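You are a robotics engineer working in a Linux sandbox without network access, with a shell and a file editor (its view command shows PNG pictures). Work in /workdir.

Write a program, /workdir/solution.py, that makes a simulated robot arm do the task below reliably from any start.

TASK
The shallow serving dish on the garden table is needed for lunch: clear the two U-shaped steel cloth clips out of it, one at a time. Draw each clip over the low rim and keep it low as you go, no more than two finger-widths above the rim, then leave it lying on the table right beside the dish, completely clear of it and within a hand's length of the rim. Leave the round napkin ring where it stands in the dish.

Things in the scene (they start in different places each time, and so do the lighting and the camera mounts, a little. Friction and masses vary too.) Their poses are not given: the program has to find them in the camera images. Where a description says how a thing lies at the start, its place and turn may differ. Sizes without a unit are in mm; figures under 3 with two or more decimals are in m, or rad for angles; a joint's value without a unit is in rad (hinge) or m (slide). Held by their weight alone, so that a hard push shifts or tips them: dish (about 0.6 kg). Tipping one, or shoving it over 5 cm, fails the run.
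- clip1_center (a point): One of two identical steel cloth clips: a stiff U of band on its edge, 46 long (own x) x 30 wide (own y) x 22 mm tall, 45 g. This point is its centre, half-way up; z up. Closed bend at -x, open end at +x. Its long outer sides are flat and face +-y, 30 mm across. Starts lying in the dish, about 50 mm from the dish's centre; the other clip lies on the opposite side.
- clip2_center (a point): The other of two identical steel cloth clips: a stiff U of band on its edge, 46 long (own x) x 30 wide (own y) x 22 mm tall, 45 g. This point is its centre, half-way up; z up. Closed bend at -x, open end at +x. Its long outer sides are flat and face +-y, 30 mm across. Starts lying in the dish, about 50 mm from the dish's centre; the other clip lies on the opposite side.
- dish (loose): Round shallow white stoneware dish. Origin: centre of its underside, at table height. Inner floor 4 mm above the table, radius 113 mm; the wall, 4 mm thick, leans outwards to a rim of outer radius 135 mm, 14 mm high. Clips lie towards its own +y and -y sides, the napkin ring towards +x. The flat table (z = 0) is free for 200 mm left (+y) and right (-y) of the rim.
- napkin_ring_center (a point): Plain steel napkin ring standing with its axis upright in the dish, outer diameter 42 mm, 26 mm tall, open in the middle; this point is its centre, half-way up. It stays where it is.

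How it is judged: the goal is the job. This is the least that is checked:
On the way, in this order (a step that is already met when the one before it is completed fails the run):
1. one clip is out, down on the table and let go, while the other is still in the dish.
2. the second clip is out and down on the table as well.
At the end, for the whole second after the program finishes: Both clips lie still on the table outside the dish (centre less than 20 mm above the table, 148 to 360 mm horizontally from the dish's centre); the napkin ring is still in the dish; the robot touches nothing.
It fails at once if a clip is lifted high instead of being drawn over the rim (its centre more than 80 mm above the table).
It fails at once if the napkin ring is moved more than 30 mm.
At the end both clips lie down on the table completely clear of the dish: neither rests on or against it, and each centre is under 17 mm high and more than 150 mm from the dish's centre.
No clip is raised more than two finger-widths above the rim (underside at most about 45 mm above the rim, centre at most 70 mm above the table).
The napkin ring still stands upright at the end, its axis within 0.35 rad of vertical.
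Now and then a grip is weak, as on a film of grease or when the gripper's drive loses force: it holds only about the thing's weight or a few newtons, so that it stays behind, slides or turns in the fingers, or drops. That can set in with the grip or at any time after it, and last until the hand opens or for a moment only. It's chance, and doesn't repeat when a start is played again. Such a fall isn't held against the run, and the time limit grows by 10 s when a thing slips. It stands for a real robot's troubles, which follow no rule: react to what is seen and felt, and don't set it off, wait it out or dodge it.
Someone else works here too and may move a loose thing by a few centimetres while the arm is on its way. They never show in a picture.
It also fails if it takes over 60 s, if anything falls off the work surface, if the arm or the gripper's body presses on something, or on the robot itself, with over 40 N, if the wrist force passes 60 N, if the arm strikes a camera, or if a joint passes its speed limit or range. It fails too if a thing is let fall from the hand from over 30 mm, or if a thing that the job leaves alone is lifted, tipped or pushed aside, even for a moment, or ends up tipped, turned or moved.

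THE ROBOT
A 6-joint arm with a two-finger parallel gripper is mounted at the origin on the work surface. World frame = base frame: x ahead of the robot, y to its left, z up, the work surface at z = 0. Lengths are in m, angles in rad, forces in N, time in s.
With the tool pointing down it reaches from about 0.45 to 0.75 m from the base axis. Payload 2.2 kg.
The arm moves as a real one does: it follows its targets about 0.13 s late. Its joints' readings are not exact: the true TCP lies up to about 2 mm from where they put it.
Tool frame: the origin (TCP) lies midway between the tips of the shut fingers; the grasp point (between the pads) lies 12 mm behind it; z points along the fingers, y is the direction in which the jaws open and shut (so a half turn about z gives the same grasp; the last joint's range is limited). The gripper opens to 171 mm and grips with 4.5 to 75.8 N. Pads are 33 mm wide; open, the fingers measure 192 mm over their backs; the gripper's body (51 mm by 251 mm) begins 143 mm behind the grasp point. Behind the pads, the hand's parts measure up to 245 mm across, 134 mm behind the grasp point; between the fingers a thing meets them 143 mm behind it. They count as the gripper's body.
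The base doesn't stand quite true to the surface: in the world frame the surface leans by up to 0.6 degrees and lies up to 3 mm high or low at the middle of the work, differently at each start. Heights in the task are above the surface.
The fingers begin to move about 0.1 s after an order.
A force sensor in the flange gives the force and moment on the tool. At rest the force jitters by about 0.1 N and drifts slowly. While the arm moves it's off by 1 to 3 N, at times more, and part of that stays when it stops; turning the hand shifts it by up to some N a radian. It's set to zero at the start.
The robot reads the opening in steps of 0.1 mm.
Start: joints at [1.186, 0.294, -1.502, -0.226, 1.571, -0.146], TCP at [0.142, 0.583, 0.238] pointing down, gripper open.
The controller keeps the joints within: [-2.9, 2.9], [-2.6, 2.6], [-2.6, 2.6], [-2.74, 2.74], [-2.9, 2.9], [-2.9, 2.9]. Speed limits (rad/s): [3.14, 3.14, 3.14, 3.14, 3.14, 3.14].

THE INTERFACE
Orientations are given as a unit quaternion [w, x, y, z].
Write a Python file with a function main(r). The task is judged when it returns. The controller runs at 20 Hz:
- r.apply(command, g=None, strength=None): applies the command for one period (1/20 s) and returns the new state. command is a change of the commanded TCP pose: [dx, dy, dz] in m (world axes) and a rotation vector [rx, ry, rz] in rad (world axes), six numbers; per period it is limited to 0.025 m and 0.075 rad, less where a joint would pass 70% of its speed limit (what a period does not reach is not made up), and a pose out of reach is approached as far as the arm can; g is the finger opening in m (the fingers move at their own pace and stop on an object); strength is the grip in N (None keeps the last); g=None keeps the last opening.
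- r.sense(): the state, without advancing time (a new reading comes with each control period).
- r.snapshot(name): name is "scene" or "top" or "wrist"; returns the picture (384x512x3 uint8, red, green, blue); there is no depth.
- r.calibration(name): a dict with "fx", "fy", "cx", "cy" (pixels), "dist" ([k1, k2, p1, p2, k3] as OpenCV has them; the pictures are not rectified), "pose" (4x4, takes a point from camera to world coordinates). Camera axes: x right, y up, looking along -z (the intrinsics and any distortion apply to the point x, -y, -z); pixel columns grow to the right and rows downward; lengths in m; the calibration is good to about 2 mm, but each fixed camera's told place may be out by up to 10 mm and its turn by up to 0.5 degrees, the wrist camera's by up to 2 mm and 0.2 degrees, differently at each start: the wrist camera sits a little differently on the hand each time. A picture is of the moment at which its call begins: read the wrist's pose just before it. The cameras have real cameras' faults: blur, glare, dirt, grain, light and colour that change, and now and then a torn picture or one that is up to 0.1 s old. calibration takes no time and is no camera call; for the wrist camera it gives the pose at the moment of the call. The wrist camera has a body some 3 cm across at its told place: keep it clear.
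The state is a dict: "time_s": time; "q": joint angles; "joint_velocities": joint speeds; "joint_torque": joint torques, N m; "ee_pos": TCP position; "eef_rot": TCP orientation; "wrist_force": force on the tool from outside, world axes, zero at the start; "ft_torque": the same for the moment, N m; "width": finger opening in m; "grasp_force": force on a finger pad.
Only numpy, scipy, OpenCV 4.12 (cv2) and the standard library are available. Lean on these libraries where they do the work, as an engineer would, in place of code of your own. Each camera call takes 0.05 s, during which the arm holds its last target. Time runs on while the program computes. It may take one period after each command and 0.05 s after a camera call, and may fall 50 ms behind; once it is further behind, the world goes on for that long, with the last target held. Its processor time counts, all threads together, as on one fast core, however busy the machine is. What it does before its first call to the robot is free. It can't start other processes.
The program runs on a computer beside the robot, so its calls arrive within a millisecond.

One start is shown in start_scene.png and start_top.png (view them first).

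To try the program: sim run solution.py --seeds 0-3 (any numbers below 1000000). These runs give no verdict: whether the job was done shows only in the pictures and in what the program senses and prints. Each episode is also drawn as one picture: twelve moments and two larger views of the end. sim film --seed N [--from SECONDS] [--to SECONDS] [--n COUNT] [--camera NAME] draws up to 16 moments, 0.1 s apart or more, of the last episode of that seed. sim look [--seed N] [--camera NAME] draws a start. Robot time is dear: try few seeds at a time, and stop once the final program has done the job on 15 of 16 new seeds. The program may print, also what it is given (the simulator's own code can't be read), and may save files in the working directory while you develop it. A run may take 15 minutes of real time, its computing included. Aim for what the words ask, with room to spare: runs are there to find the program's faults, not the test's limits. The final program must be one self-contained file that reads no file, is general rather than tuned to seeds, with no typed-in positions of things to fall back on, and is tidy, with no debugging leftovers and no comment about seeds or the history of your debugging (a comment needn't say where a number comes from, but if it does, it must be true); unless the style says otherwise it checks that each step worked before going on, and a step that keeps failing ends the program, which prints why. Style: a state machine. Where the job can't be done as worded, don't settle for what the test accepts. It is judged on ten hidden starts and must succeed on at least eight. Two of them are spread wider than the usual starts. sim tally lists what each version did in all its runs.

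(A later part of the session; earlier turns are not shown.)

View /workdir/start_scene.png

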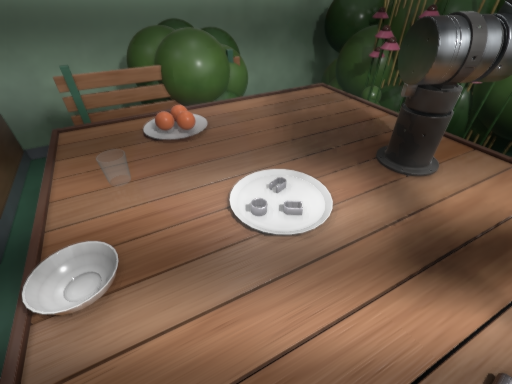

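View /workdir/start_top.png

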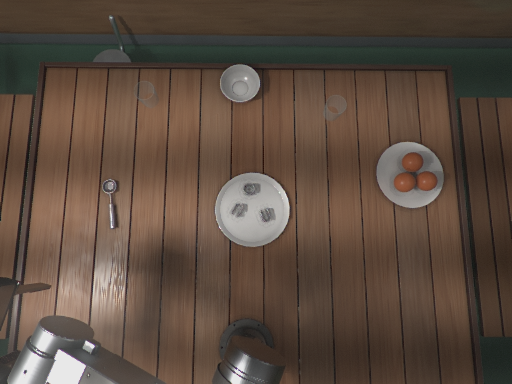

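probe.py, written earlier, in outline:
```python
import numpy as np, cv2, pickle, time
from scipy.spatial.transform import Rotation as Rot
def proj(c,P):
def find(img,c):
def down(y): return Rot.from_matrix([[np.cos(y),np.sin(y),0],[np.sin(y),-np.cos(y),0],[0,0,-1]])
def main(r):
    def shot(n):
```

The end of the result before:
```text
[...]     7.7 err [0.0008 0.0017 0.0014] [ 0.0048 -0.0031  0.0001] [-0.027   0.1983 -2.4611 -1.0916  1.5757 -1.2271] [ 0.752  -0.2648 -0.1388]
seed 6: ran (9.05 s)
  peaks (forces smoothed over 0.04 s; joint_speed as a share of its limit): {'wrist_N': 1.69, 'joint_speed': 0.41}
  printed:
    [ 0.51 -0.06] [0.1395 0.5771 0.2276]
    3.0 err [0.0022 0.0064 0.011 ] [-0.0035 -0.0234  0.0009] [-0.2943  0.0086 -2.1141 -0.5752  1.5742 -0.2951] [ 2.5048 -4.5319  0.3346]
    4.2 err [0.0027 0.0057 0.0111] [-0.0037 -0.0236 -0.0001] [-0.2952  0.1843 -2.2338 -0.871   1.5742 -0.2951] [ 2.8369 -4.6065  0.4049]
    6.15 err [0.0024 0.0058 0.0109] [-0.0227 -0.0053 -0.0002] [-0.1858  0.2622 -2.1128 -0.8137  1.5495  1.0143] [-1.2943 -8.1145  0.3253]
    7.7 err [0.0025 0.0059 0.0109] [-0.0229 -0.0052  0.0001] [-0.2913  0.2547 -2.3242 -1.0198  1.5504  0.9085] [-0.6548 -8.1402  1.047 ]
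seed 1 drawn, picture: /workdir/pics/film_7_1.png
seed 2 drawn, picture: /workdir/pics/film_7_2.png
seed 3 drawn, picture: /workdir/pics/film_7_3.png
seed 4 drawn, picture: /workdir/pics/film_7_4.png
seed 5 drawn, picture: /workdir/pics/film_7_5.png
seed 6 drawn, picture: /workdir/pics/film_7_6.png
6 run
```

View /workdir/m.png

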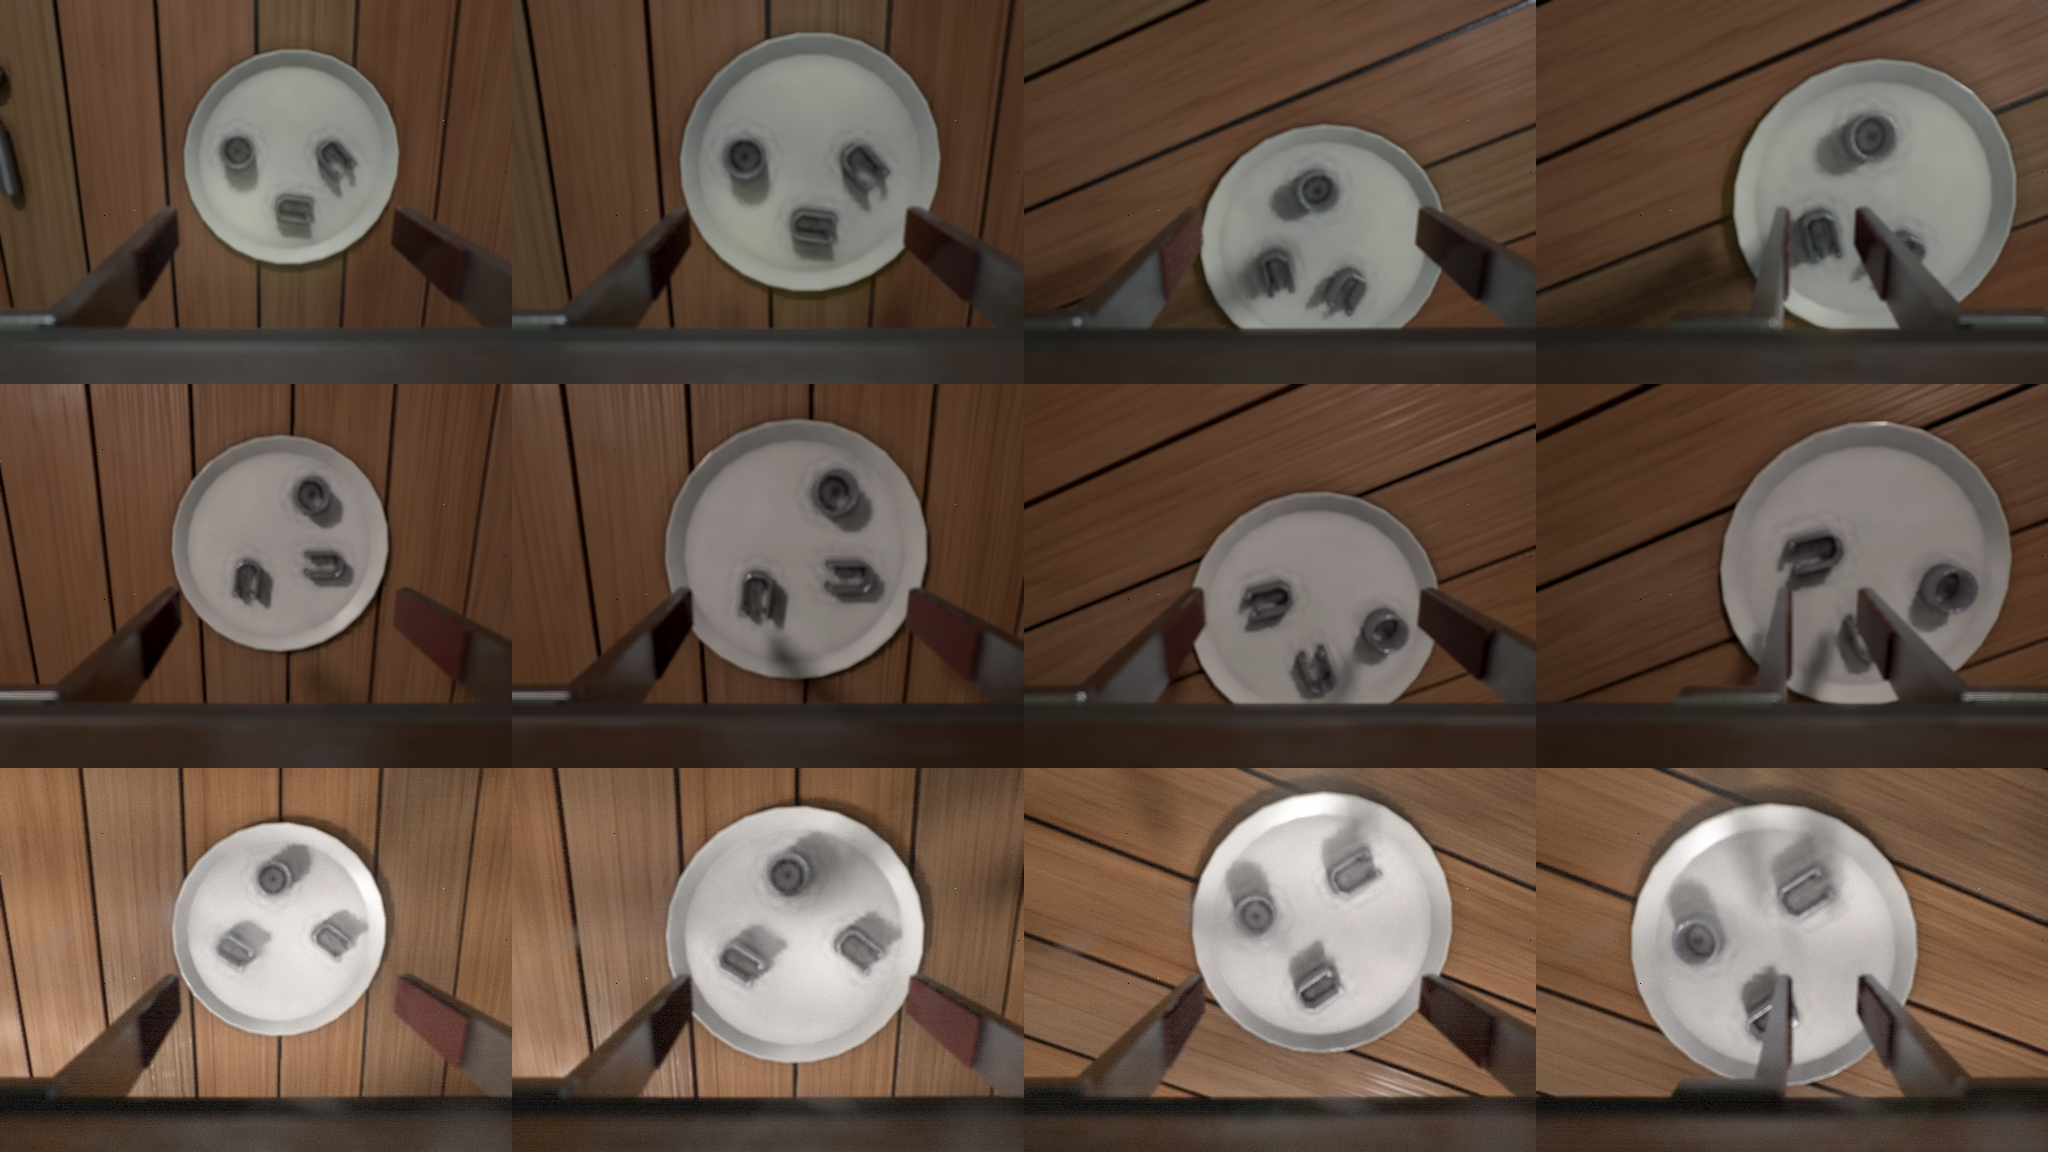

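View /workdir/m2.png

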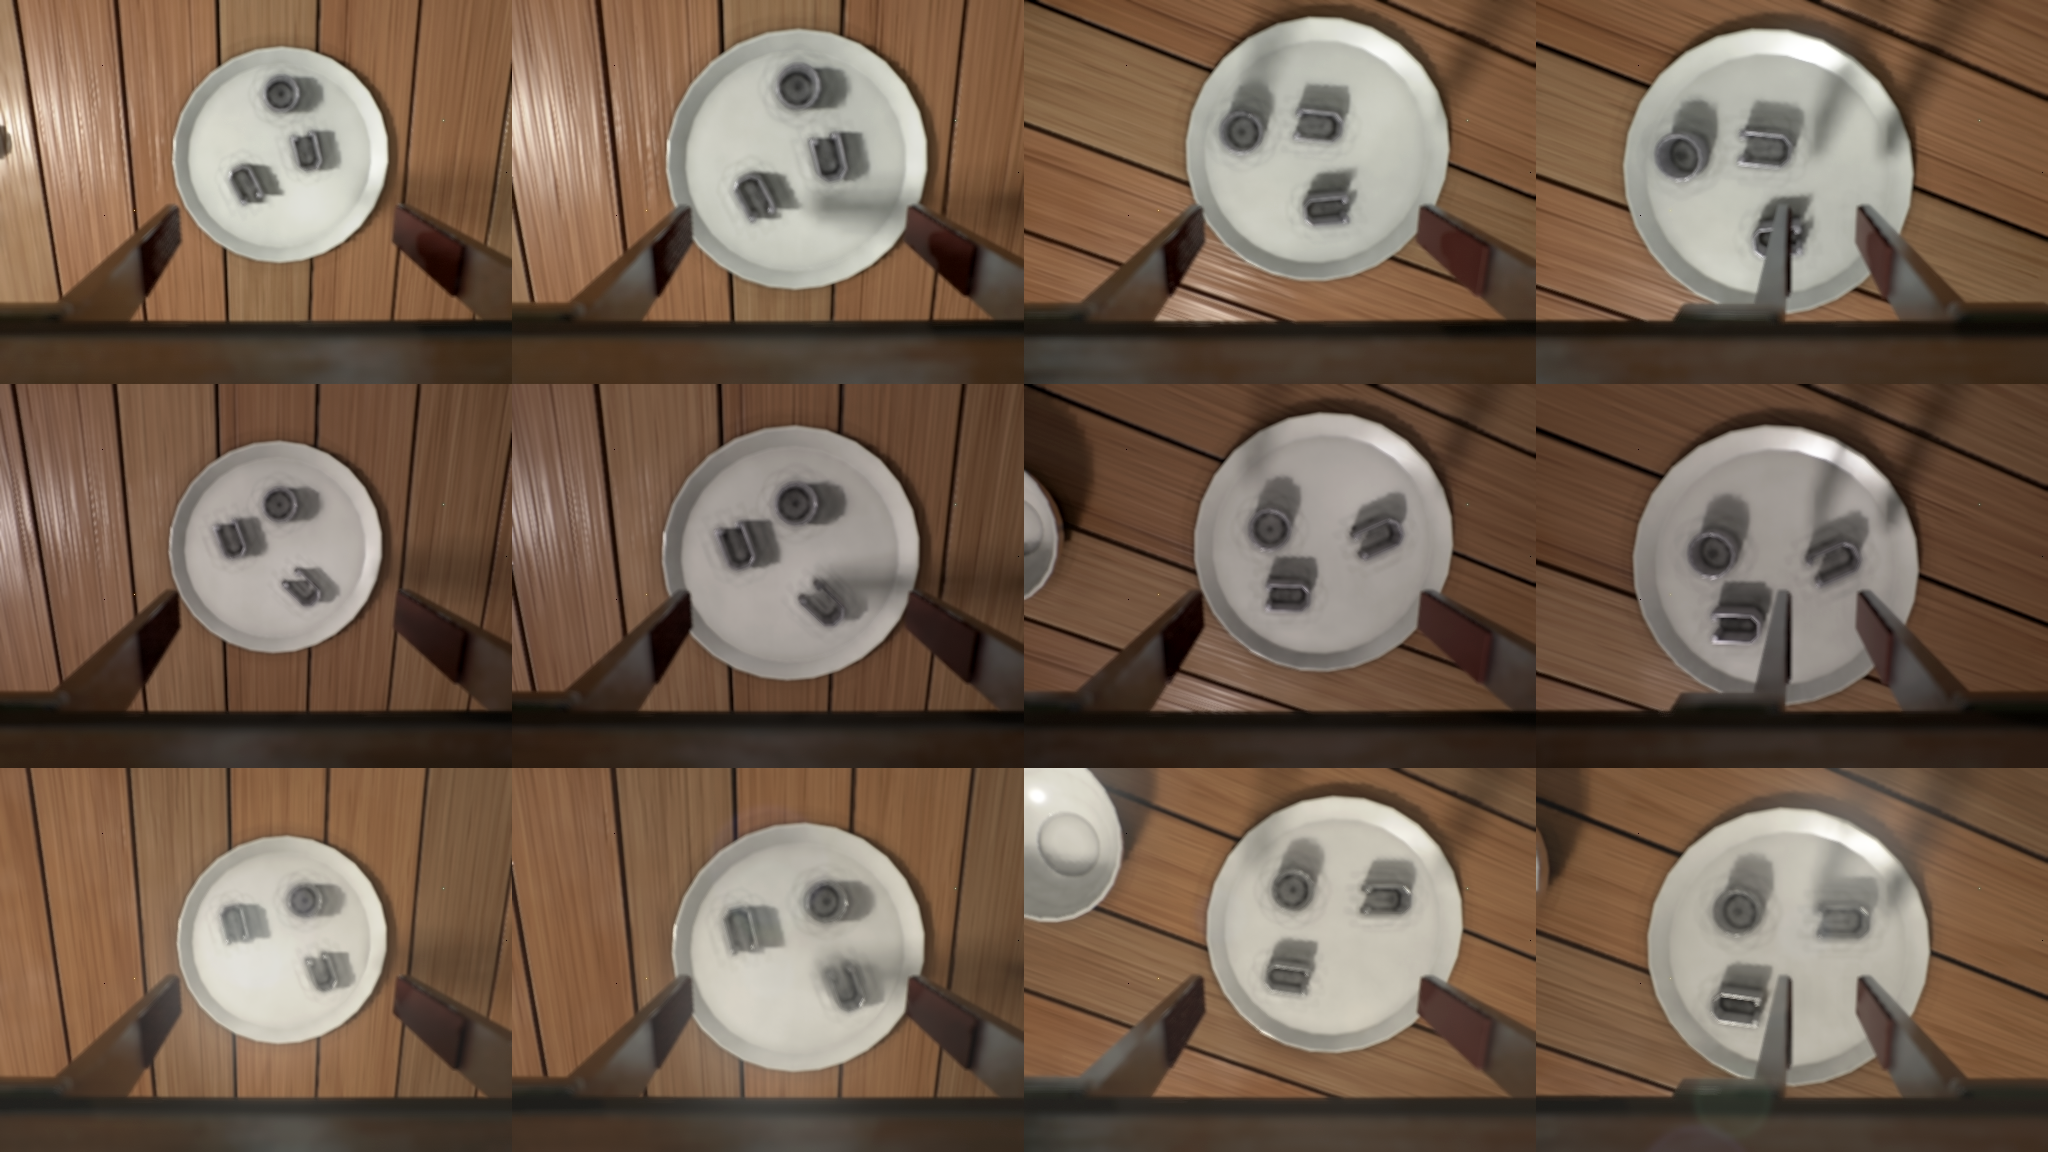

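```bash
cd /workdir; cat > v2.py <<'E'
import pickle,glob,cv2,numpy as np
from probe import proj
rows=[]
for f in sorted(glob.glob('data/p_*.pkl')):
    sh,_=pickle.load(open(f,'rb')); d=[float(x) for x in f[7:-4].split('_')]
    row=[]
    for s in [s for s in sh if s[0]=='wrist'][1:]:
        a=np.arange(.11,-.11,-.00035); X,Y=np.meshgrid(d[0]+a,d[1]+a,indexing='ij')
        uv=proj(s[1],np.dstack([X,Y,X*0+.026])).astype('f4')
        im=cv2.remap(s[2],uv,None,cv2.INTER_CUBIC)[...,::-1]; row.append(np.clip(im*(240/np.percentile(im,90)),0,255).astype('u1'))
    rows.append(np.hstack(row))
cv2.imwrite('m.png',np.vstack(rows[:3]));cv2.imwrite('m2.png',np.vstack(rows[3:]))
E
python3 v2.py
```

View /workdir/m.png

View /workdir/m2.png

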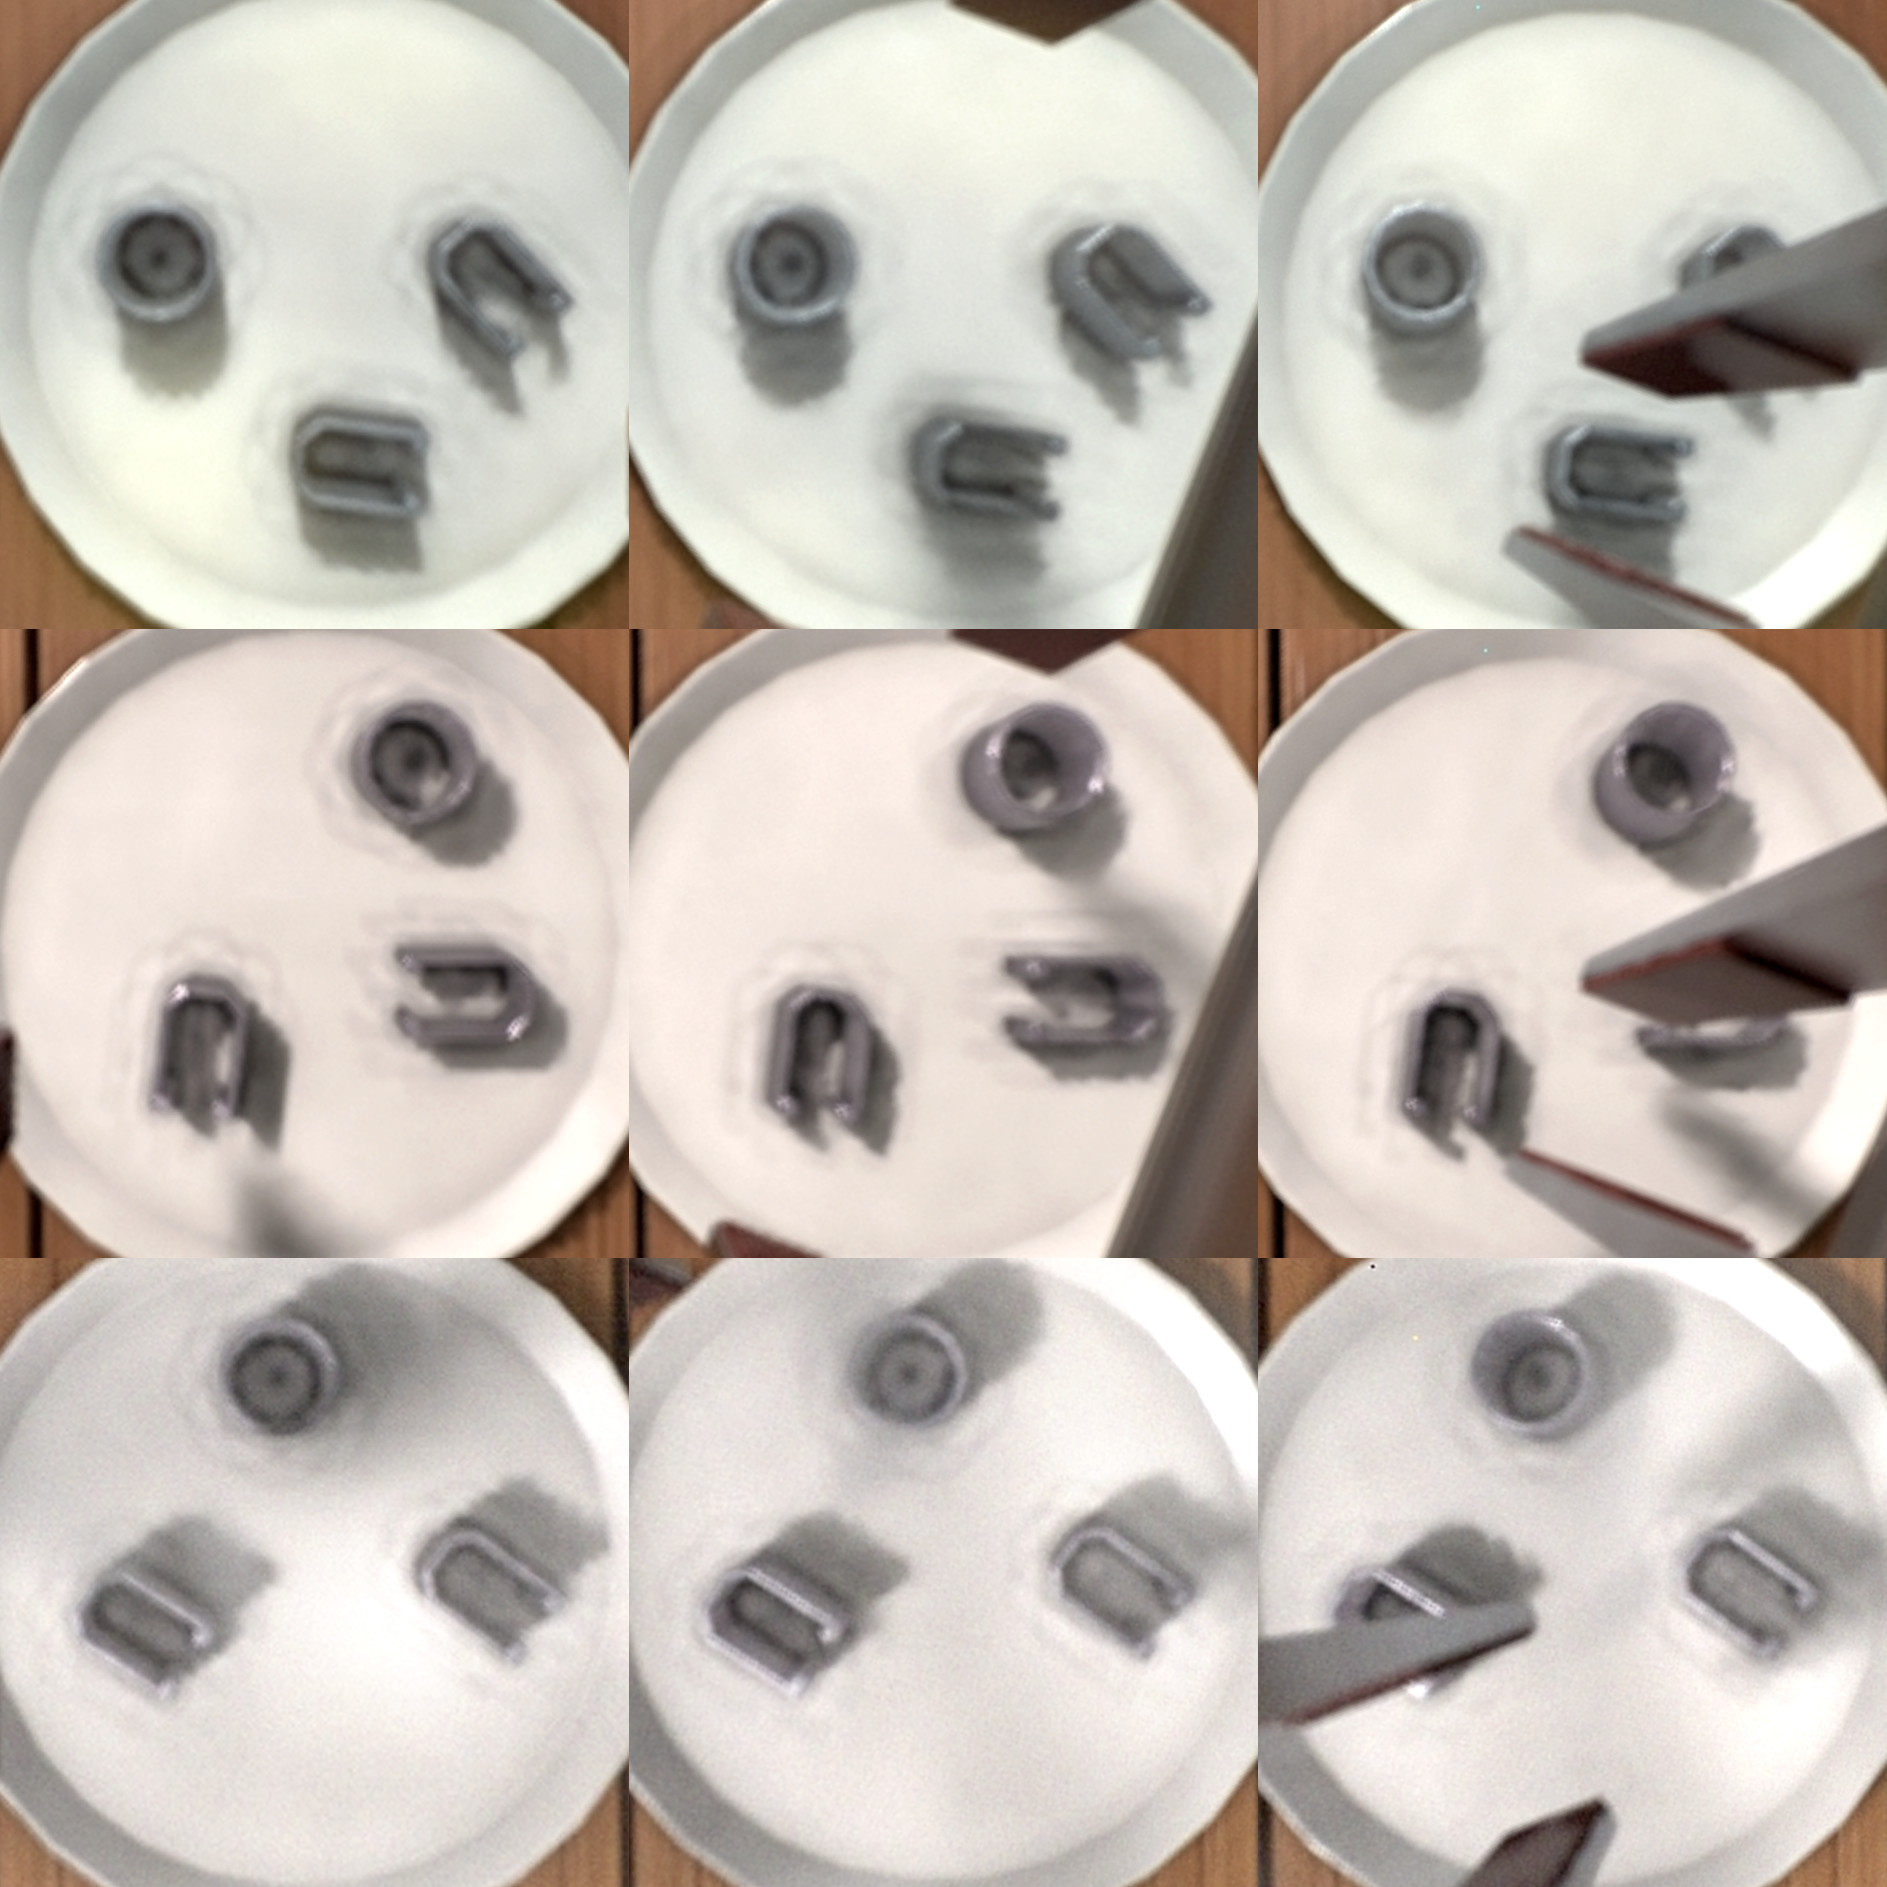

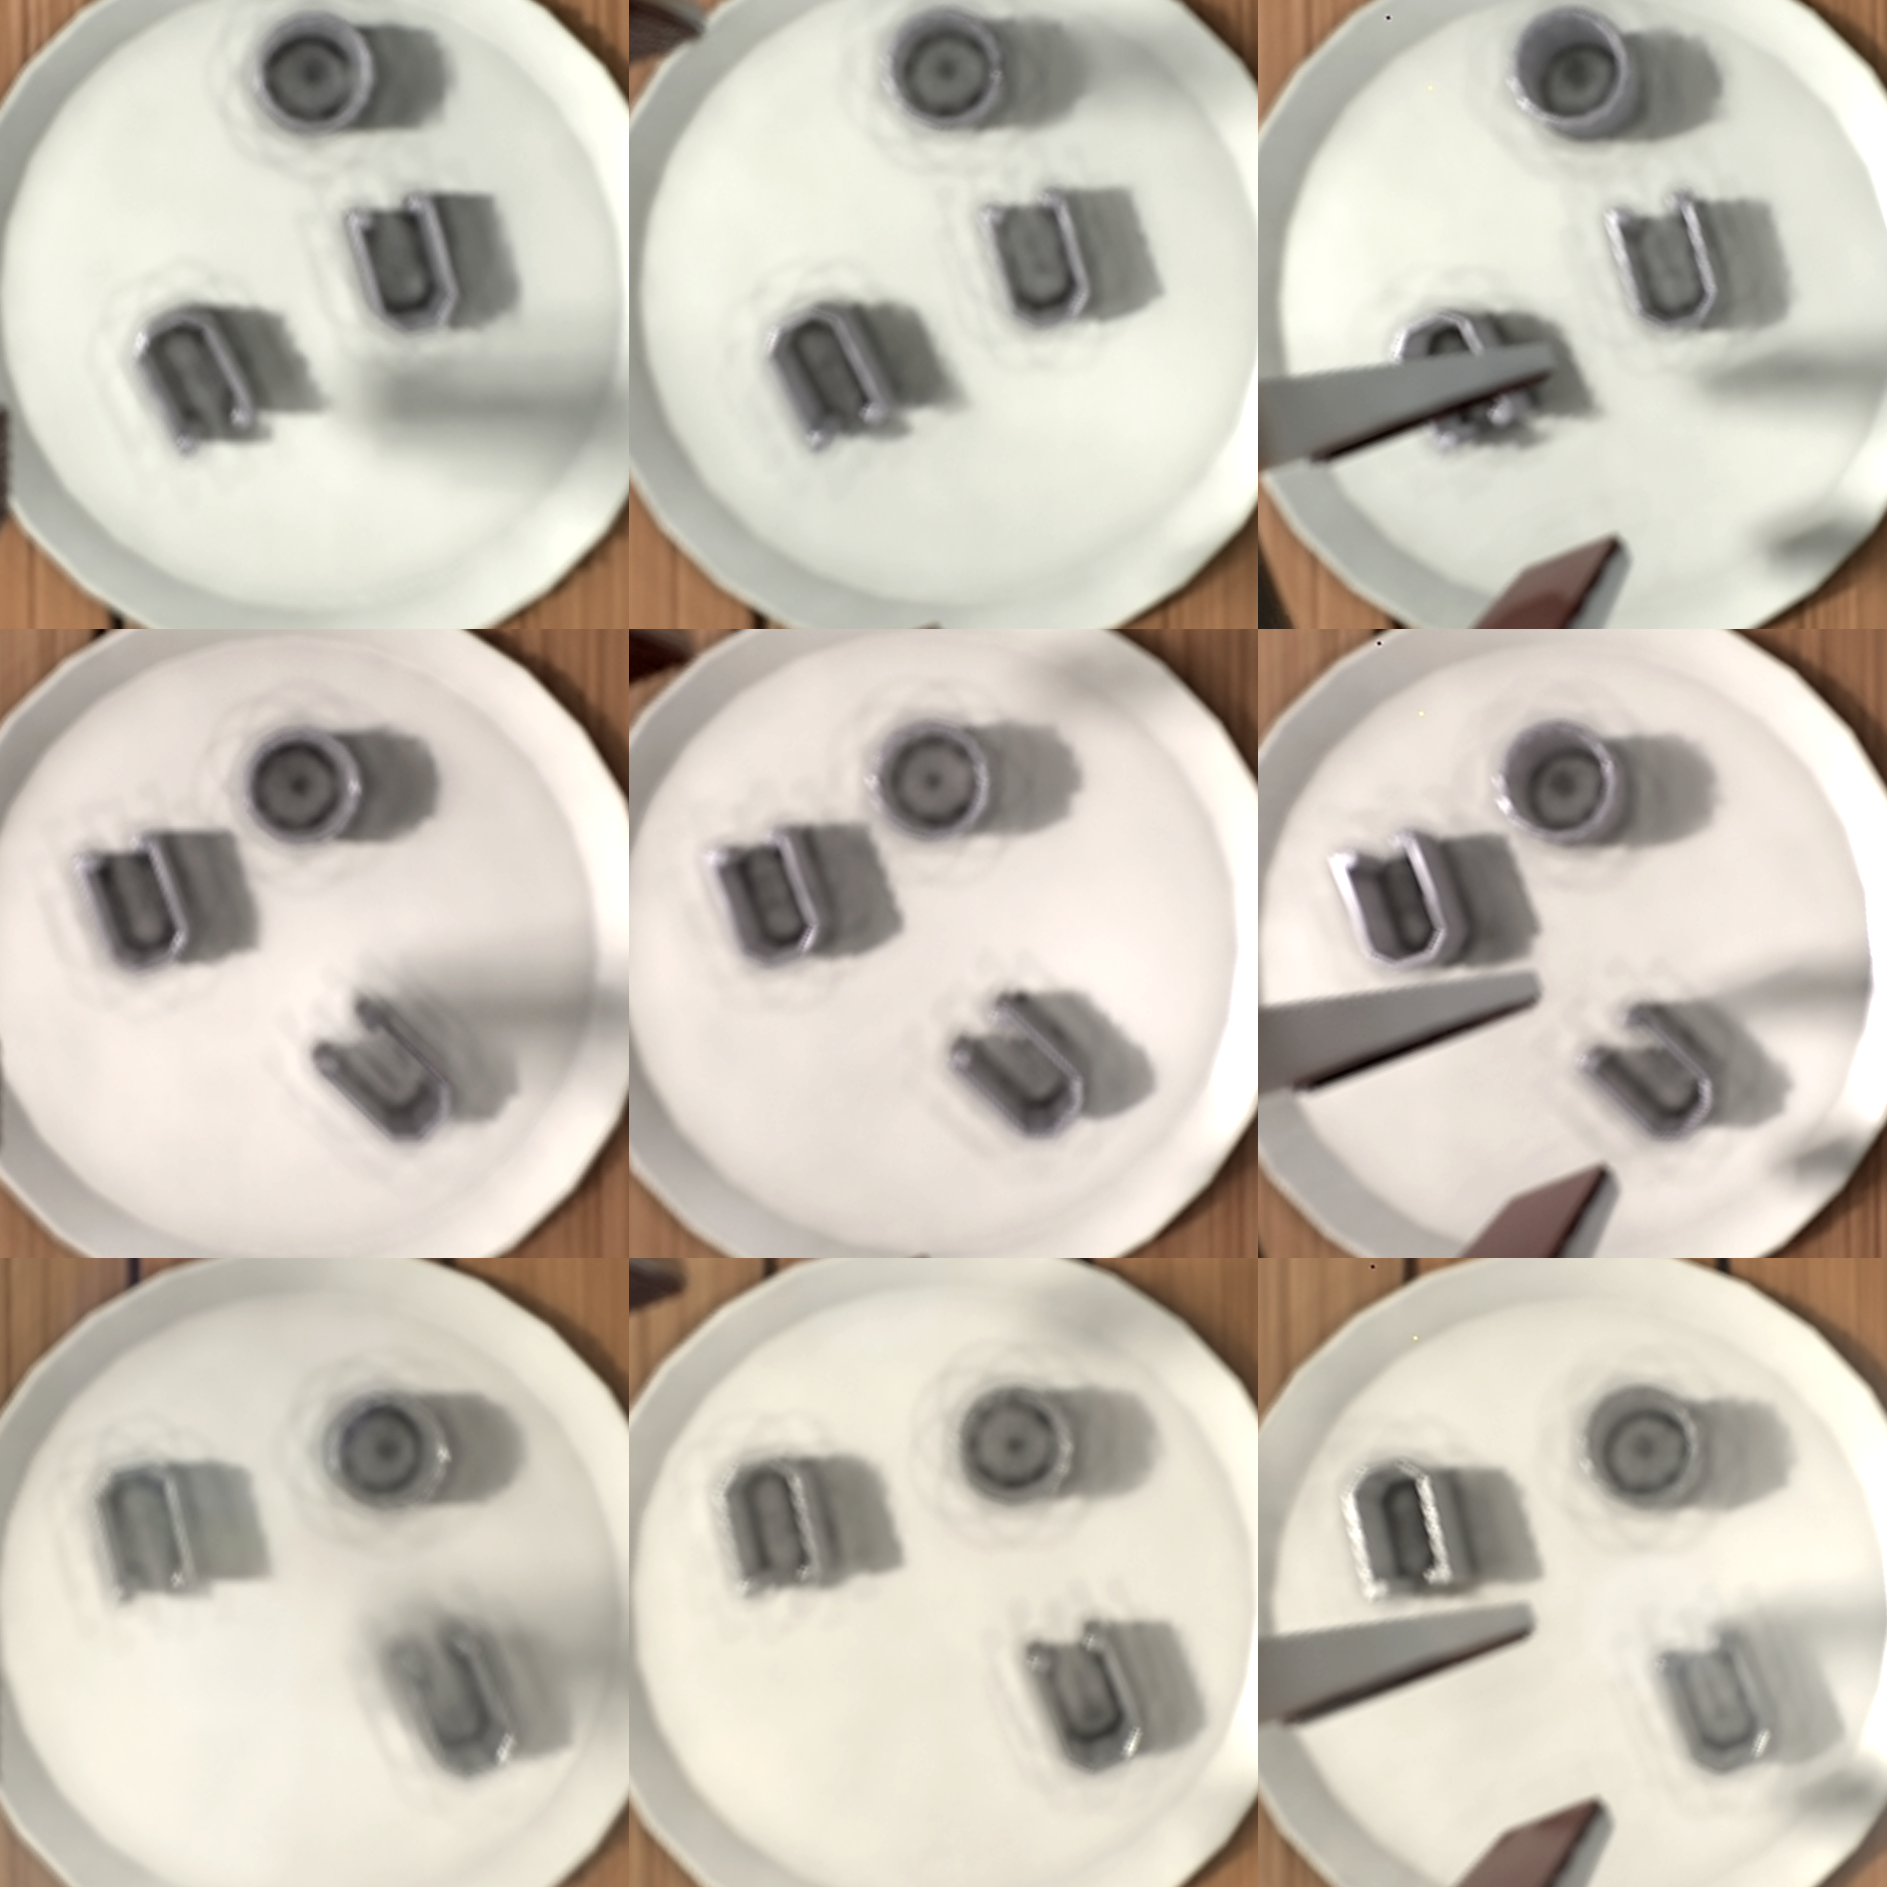

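```bash
cd /workdir; cat > k.py <<'E'
import pickle,glob,numpy as np
from scipy.optimize import least_squares
from scipy.spatial.transform import Rotation as Rot
np.set_printoptions(precision=4,suppress=True,linewidth=200)
L=[];
for f in sorted(glob.glob('data/p_*.pkl')):
    sh,log=pickle.load(open(f,'rb')); L+=log
    s=sh[-1]; R=Rot.from_quat(s[3]['eef_rot'],scalar_first=True).as_matrix(); T=s[1]['pose']
    print(R.T@(T[:3,3]-s[3]['ee_pos']),R.T@-T[:3,2], s[3]['width'])
    F=np.array([s['wrist_force'] for s in log]); print(F[60:82,2].round(1)); print(F[120:,2].round(1))
print(np.array([s['ee_pos'] for s in log[:12]])); print(np.array([s['ee_pos'][2] for s in log[57:82]])); print(np.array([s['width'] for s in log[120:]]))
q=np.array([s['q'] for s in L]);P=np.array([s['ee_pos'] for s in L]);Z=Rot.from_quat([s['eef_rot'] for s in L],scalar_first=True).as_matrix()[:,:,2]
def res(p):
    l1,l2,l3,h,d,t=p; a=q[:,1];b=a-q[:,2];c=b+q[:,3]
    r=l1*np.sin(a)+l2*np.sin(b)+l3*np.sin(c); z=h+l1*np.cos(a)+l2*np.cos(b)+l3*np.cos(c)
    return (np.c_[r*np.cos(q[:,0])-d*np.sin(q[:,0]),r*np.sin(q[:,0])+d*np.cos(q[:,0]),z]+t*Z-P).ravel()
o=least_squares(res,[.4,.35,.1,.2,.08,.3]);print(o.x,np.abs(o.fun).max())
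l1,l2,l3,h,d,t=o.x
for z in [0,.04,.1,.16]:
    D2=l1*l1+l2*l2+2*l1*l2*np.cos(2.6); print(z,np.hypot(np.sqrt(max(0,D2-(z+t-h)**2))+l3,d), np.hypot(np.sqrt((l1+l2)**2-(z+t-h)**2)+l3,d))
E
python3 k.py
```

View /workdir/pics/film_7_1.png

```text
[ 0.0809 -0.025  -0.2378] [-0.2282 -0.0011  0.9736] 0.051993000000000004
[ 0.3  1.8  1.3  1.2  1.1 -0.1  0.2 -0.7 -0.6 -1.1 -0.8 -0.7 -0.9 -0.4 -0.5  0.1  0.1 -0.8 -0.3 -0.3 -0.2 -0.2]
[ 0.1  1.1  0.2  0.2  0.5 -0.2  0.4  0.5  0.2 -0.9 -0.4 -0.6  0.2 -0.2 -1.1 -0.4  0.1  0.1  0.2 -0.3  0.1  0.2  0.1  0.4  0.2  0.3  0.1  0.2]
[ 0.0809 -0.025  -0.2378] [-0.2282 -0.0011  0.9736] 0.051993000000000004
[ 1.3  3.2  2.   0.5  0.8  0.1  0.6  0.1 -0.7 -0.1 -0.1 -0.6 -0.9 -1.3 -0.3  0.3  0.7  0.7  0.   0.2  0.3  0.2]
[ 0.6  0.4  0.1  0.2  0.2 -0.3  1.   1.2  0.5  0.  -0.8 -0.9 -0.6 -0.4 -0.1 -0.1  0.   0.4  0.6  0.  -0.   0.2 -0.1  0.1 -0.2 -0.4  0.  -0.1]
[ 0.0809 -0.025  -0.2378] [-0.2282 -0.0011  0.9736] 0.051993000000000004
[ 1.1  2.2  2.3  1.4  1.7  1.   0.4  1.   0.2 -0.1 -0.3 -0.3 -1.4 -0.6 -0.6  1.   0.9  0.2  0.3  0.4  0.5  0.4]
[ 0.7  0.9  0.6  0.2  0.9  0.4  0.1  0.1 -0.   0.6  0.6  0.2  0.9  0.7  0.2  0.2  0.5  0.7  0.7  1.1  0.7  0.9  0.7  0.5  0.6  0.6  0.7  1. ]
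[ 0.0809 -0.025  -0.2378] [-0.2282 -0.0011  0.9736] 0.051993000000000004
[ 0.4  2.7  2.2  1.   0.7  0.5  0.2  0.7 -1.1 -0.  -0.2 -0.4 -0.9 -1.8 -0.5  0.1  0.4 -0.4  0.1  0.3 -0.   0.1]
[ 0.5  0.9 -0.2  0.3  0.3  0.4  0.4 -0.3  0.2 -0.4 -0.6  0.1  0.4 -0.1 -0.  -0.   0.1  0.2  0.3  0.3  0.1  0.1 -0.1 -0.2 -0.1 -0.3 -0.3 -0.4]
[ 0.0809 -0.025  -0.2378] [-0.2282 -0.0011  0.9736] 0.051993000000000004
[-0.1  1.3  0.9  0.3 -0.  -0.1  0.4 -0.   0.3 -0.7 -0.8 -1.2 -1.5 -1.2 -0.9  0.3  0.2 -0.2 -0.3  0.1  0.1 -0.4]
[-0.3  0.   0.1 -0.  -0.7  0.7 -0.1 -0.4 -0.1 -0.9 -1.  -0.9 -1.1 -0.2 -0.7 -0.8 -0.9 -0.2 -0.5 -0.6 -0.8 -0.8 -0.5 -0.6 -0.8 -0.4 -0.5 -0.4]
[ 0.0809 -0.025  -0.2378] [-0.2282 -0.0011  0.9736] 0.051993000000000004
[ 0.6  2.   2.3  1.3  0.6  0.7  0.8  0.8 -0.2  0.3  0.5  0.3 -0.1 -0.7  0.1  0.8  0.6 -0.3  0.2  0.7  0.4  0.4]
[ 0.8  0.9  0.8  0.3 -0.1  0.1 -0.4 -0.3  0.2 -0.2  0.4 -0.2  0.1 -0.1 -0.3 -0.3  0.3  0.5  0.   0.3  0.   0.2 -0.   0.2  0.2  0.2  0.  -0.1]
[[0.1396 0.5772 0.2278]
 [0.1396 0.5771 0.2276]
 [0.14   0.5768 0.228 ]
 [0.1417 0.5763 0.2297]
 [0.1446 0.5748 0.2318]
 [0.1482 0.5716 0.2332]
 [0.1526 0.5667 0.2337]
 [0.1577 0.5603 0.2333]
 [0.1635 0.5527 0.2324]
 [0.1702 0.5441 0.2313]
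 [0.1776 0.5347 0.2304]
 [0.1858 0.5244 0.2294]]
[0.1711 0.1709 0.1708 0.1705 0.1692 0.1658 0.1599 0.1529 0.1457 0.1383 0.1308 0.1234 0.1164 0.1102 0.1051 0.1015 0.0999 0.1001 0.1012 0.1014 0.101  0.1009 0.1011 0.101  0.101 ]
[0.1686 0.1636 0.1576 0.1515 0.1452 0.1389 0.1324 0.1261 0.1198 0.1135 0.107  0.1007 0.0944 0.0881 0.0816 0.0753 0.069  0.0627 0.0565 0.0536 0.0525 0.0522 0.0521 0.052  0.052  0.052  0.052  0.052 ]
[0.3147 0.2872 0.2224 0.3192 0.0874 0.3176] 3.608224830031759e-16
0 0.39537849316680423 0.8289036688074186
0.04 0.3909299632826376 0.827689655976573
0.1 0.36330136796587115 0.8208611755774684
0.16 0.27596453225562906 0.8078220643797882
```

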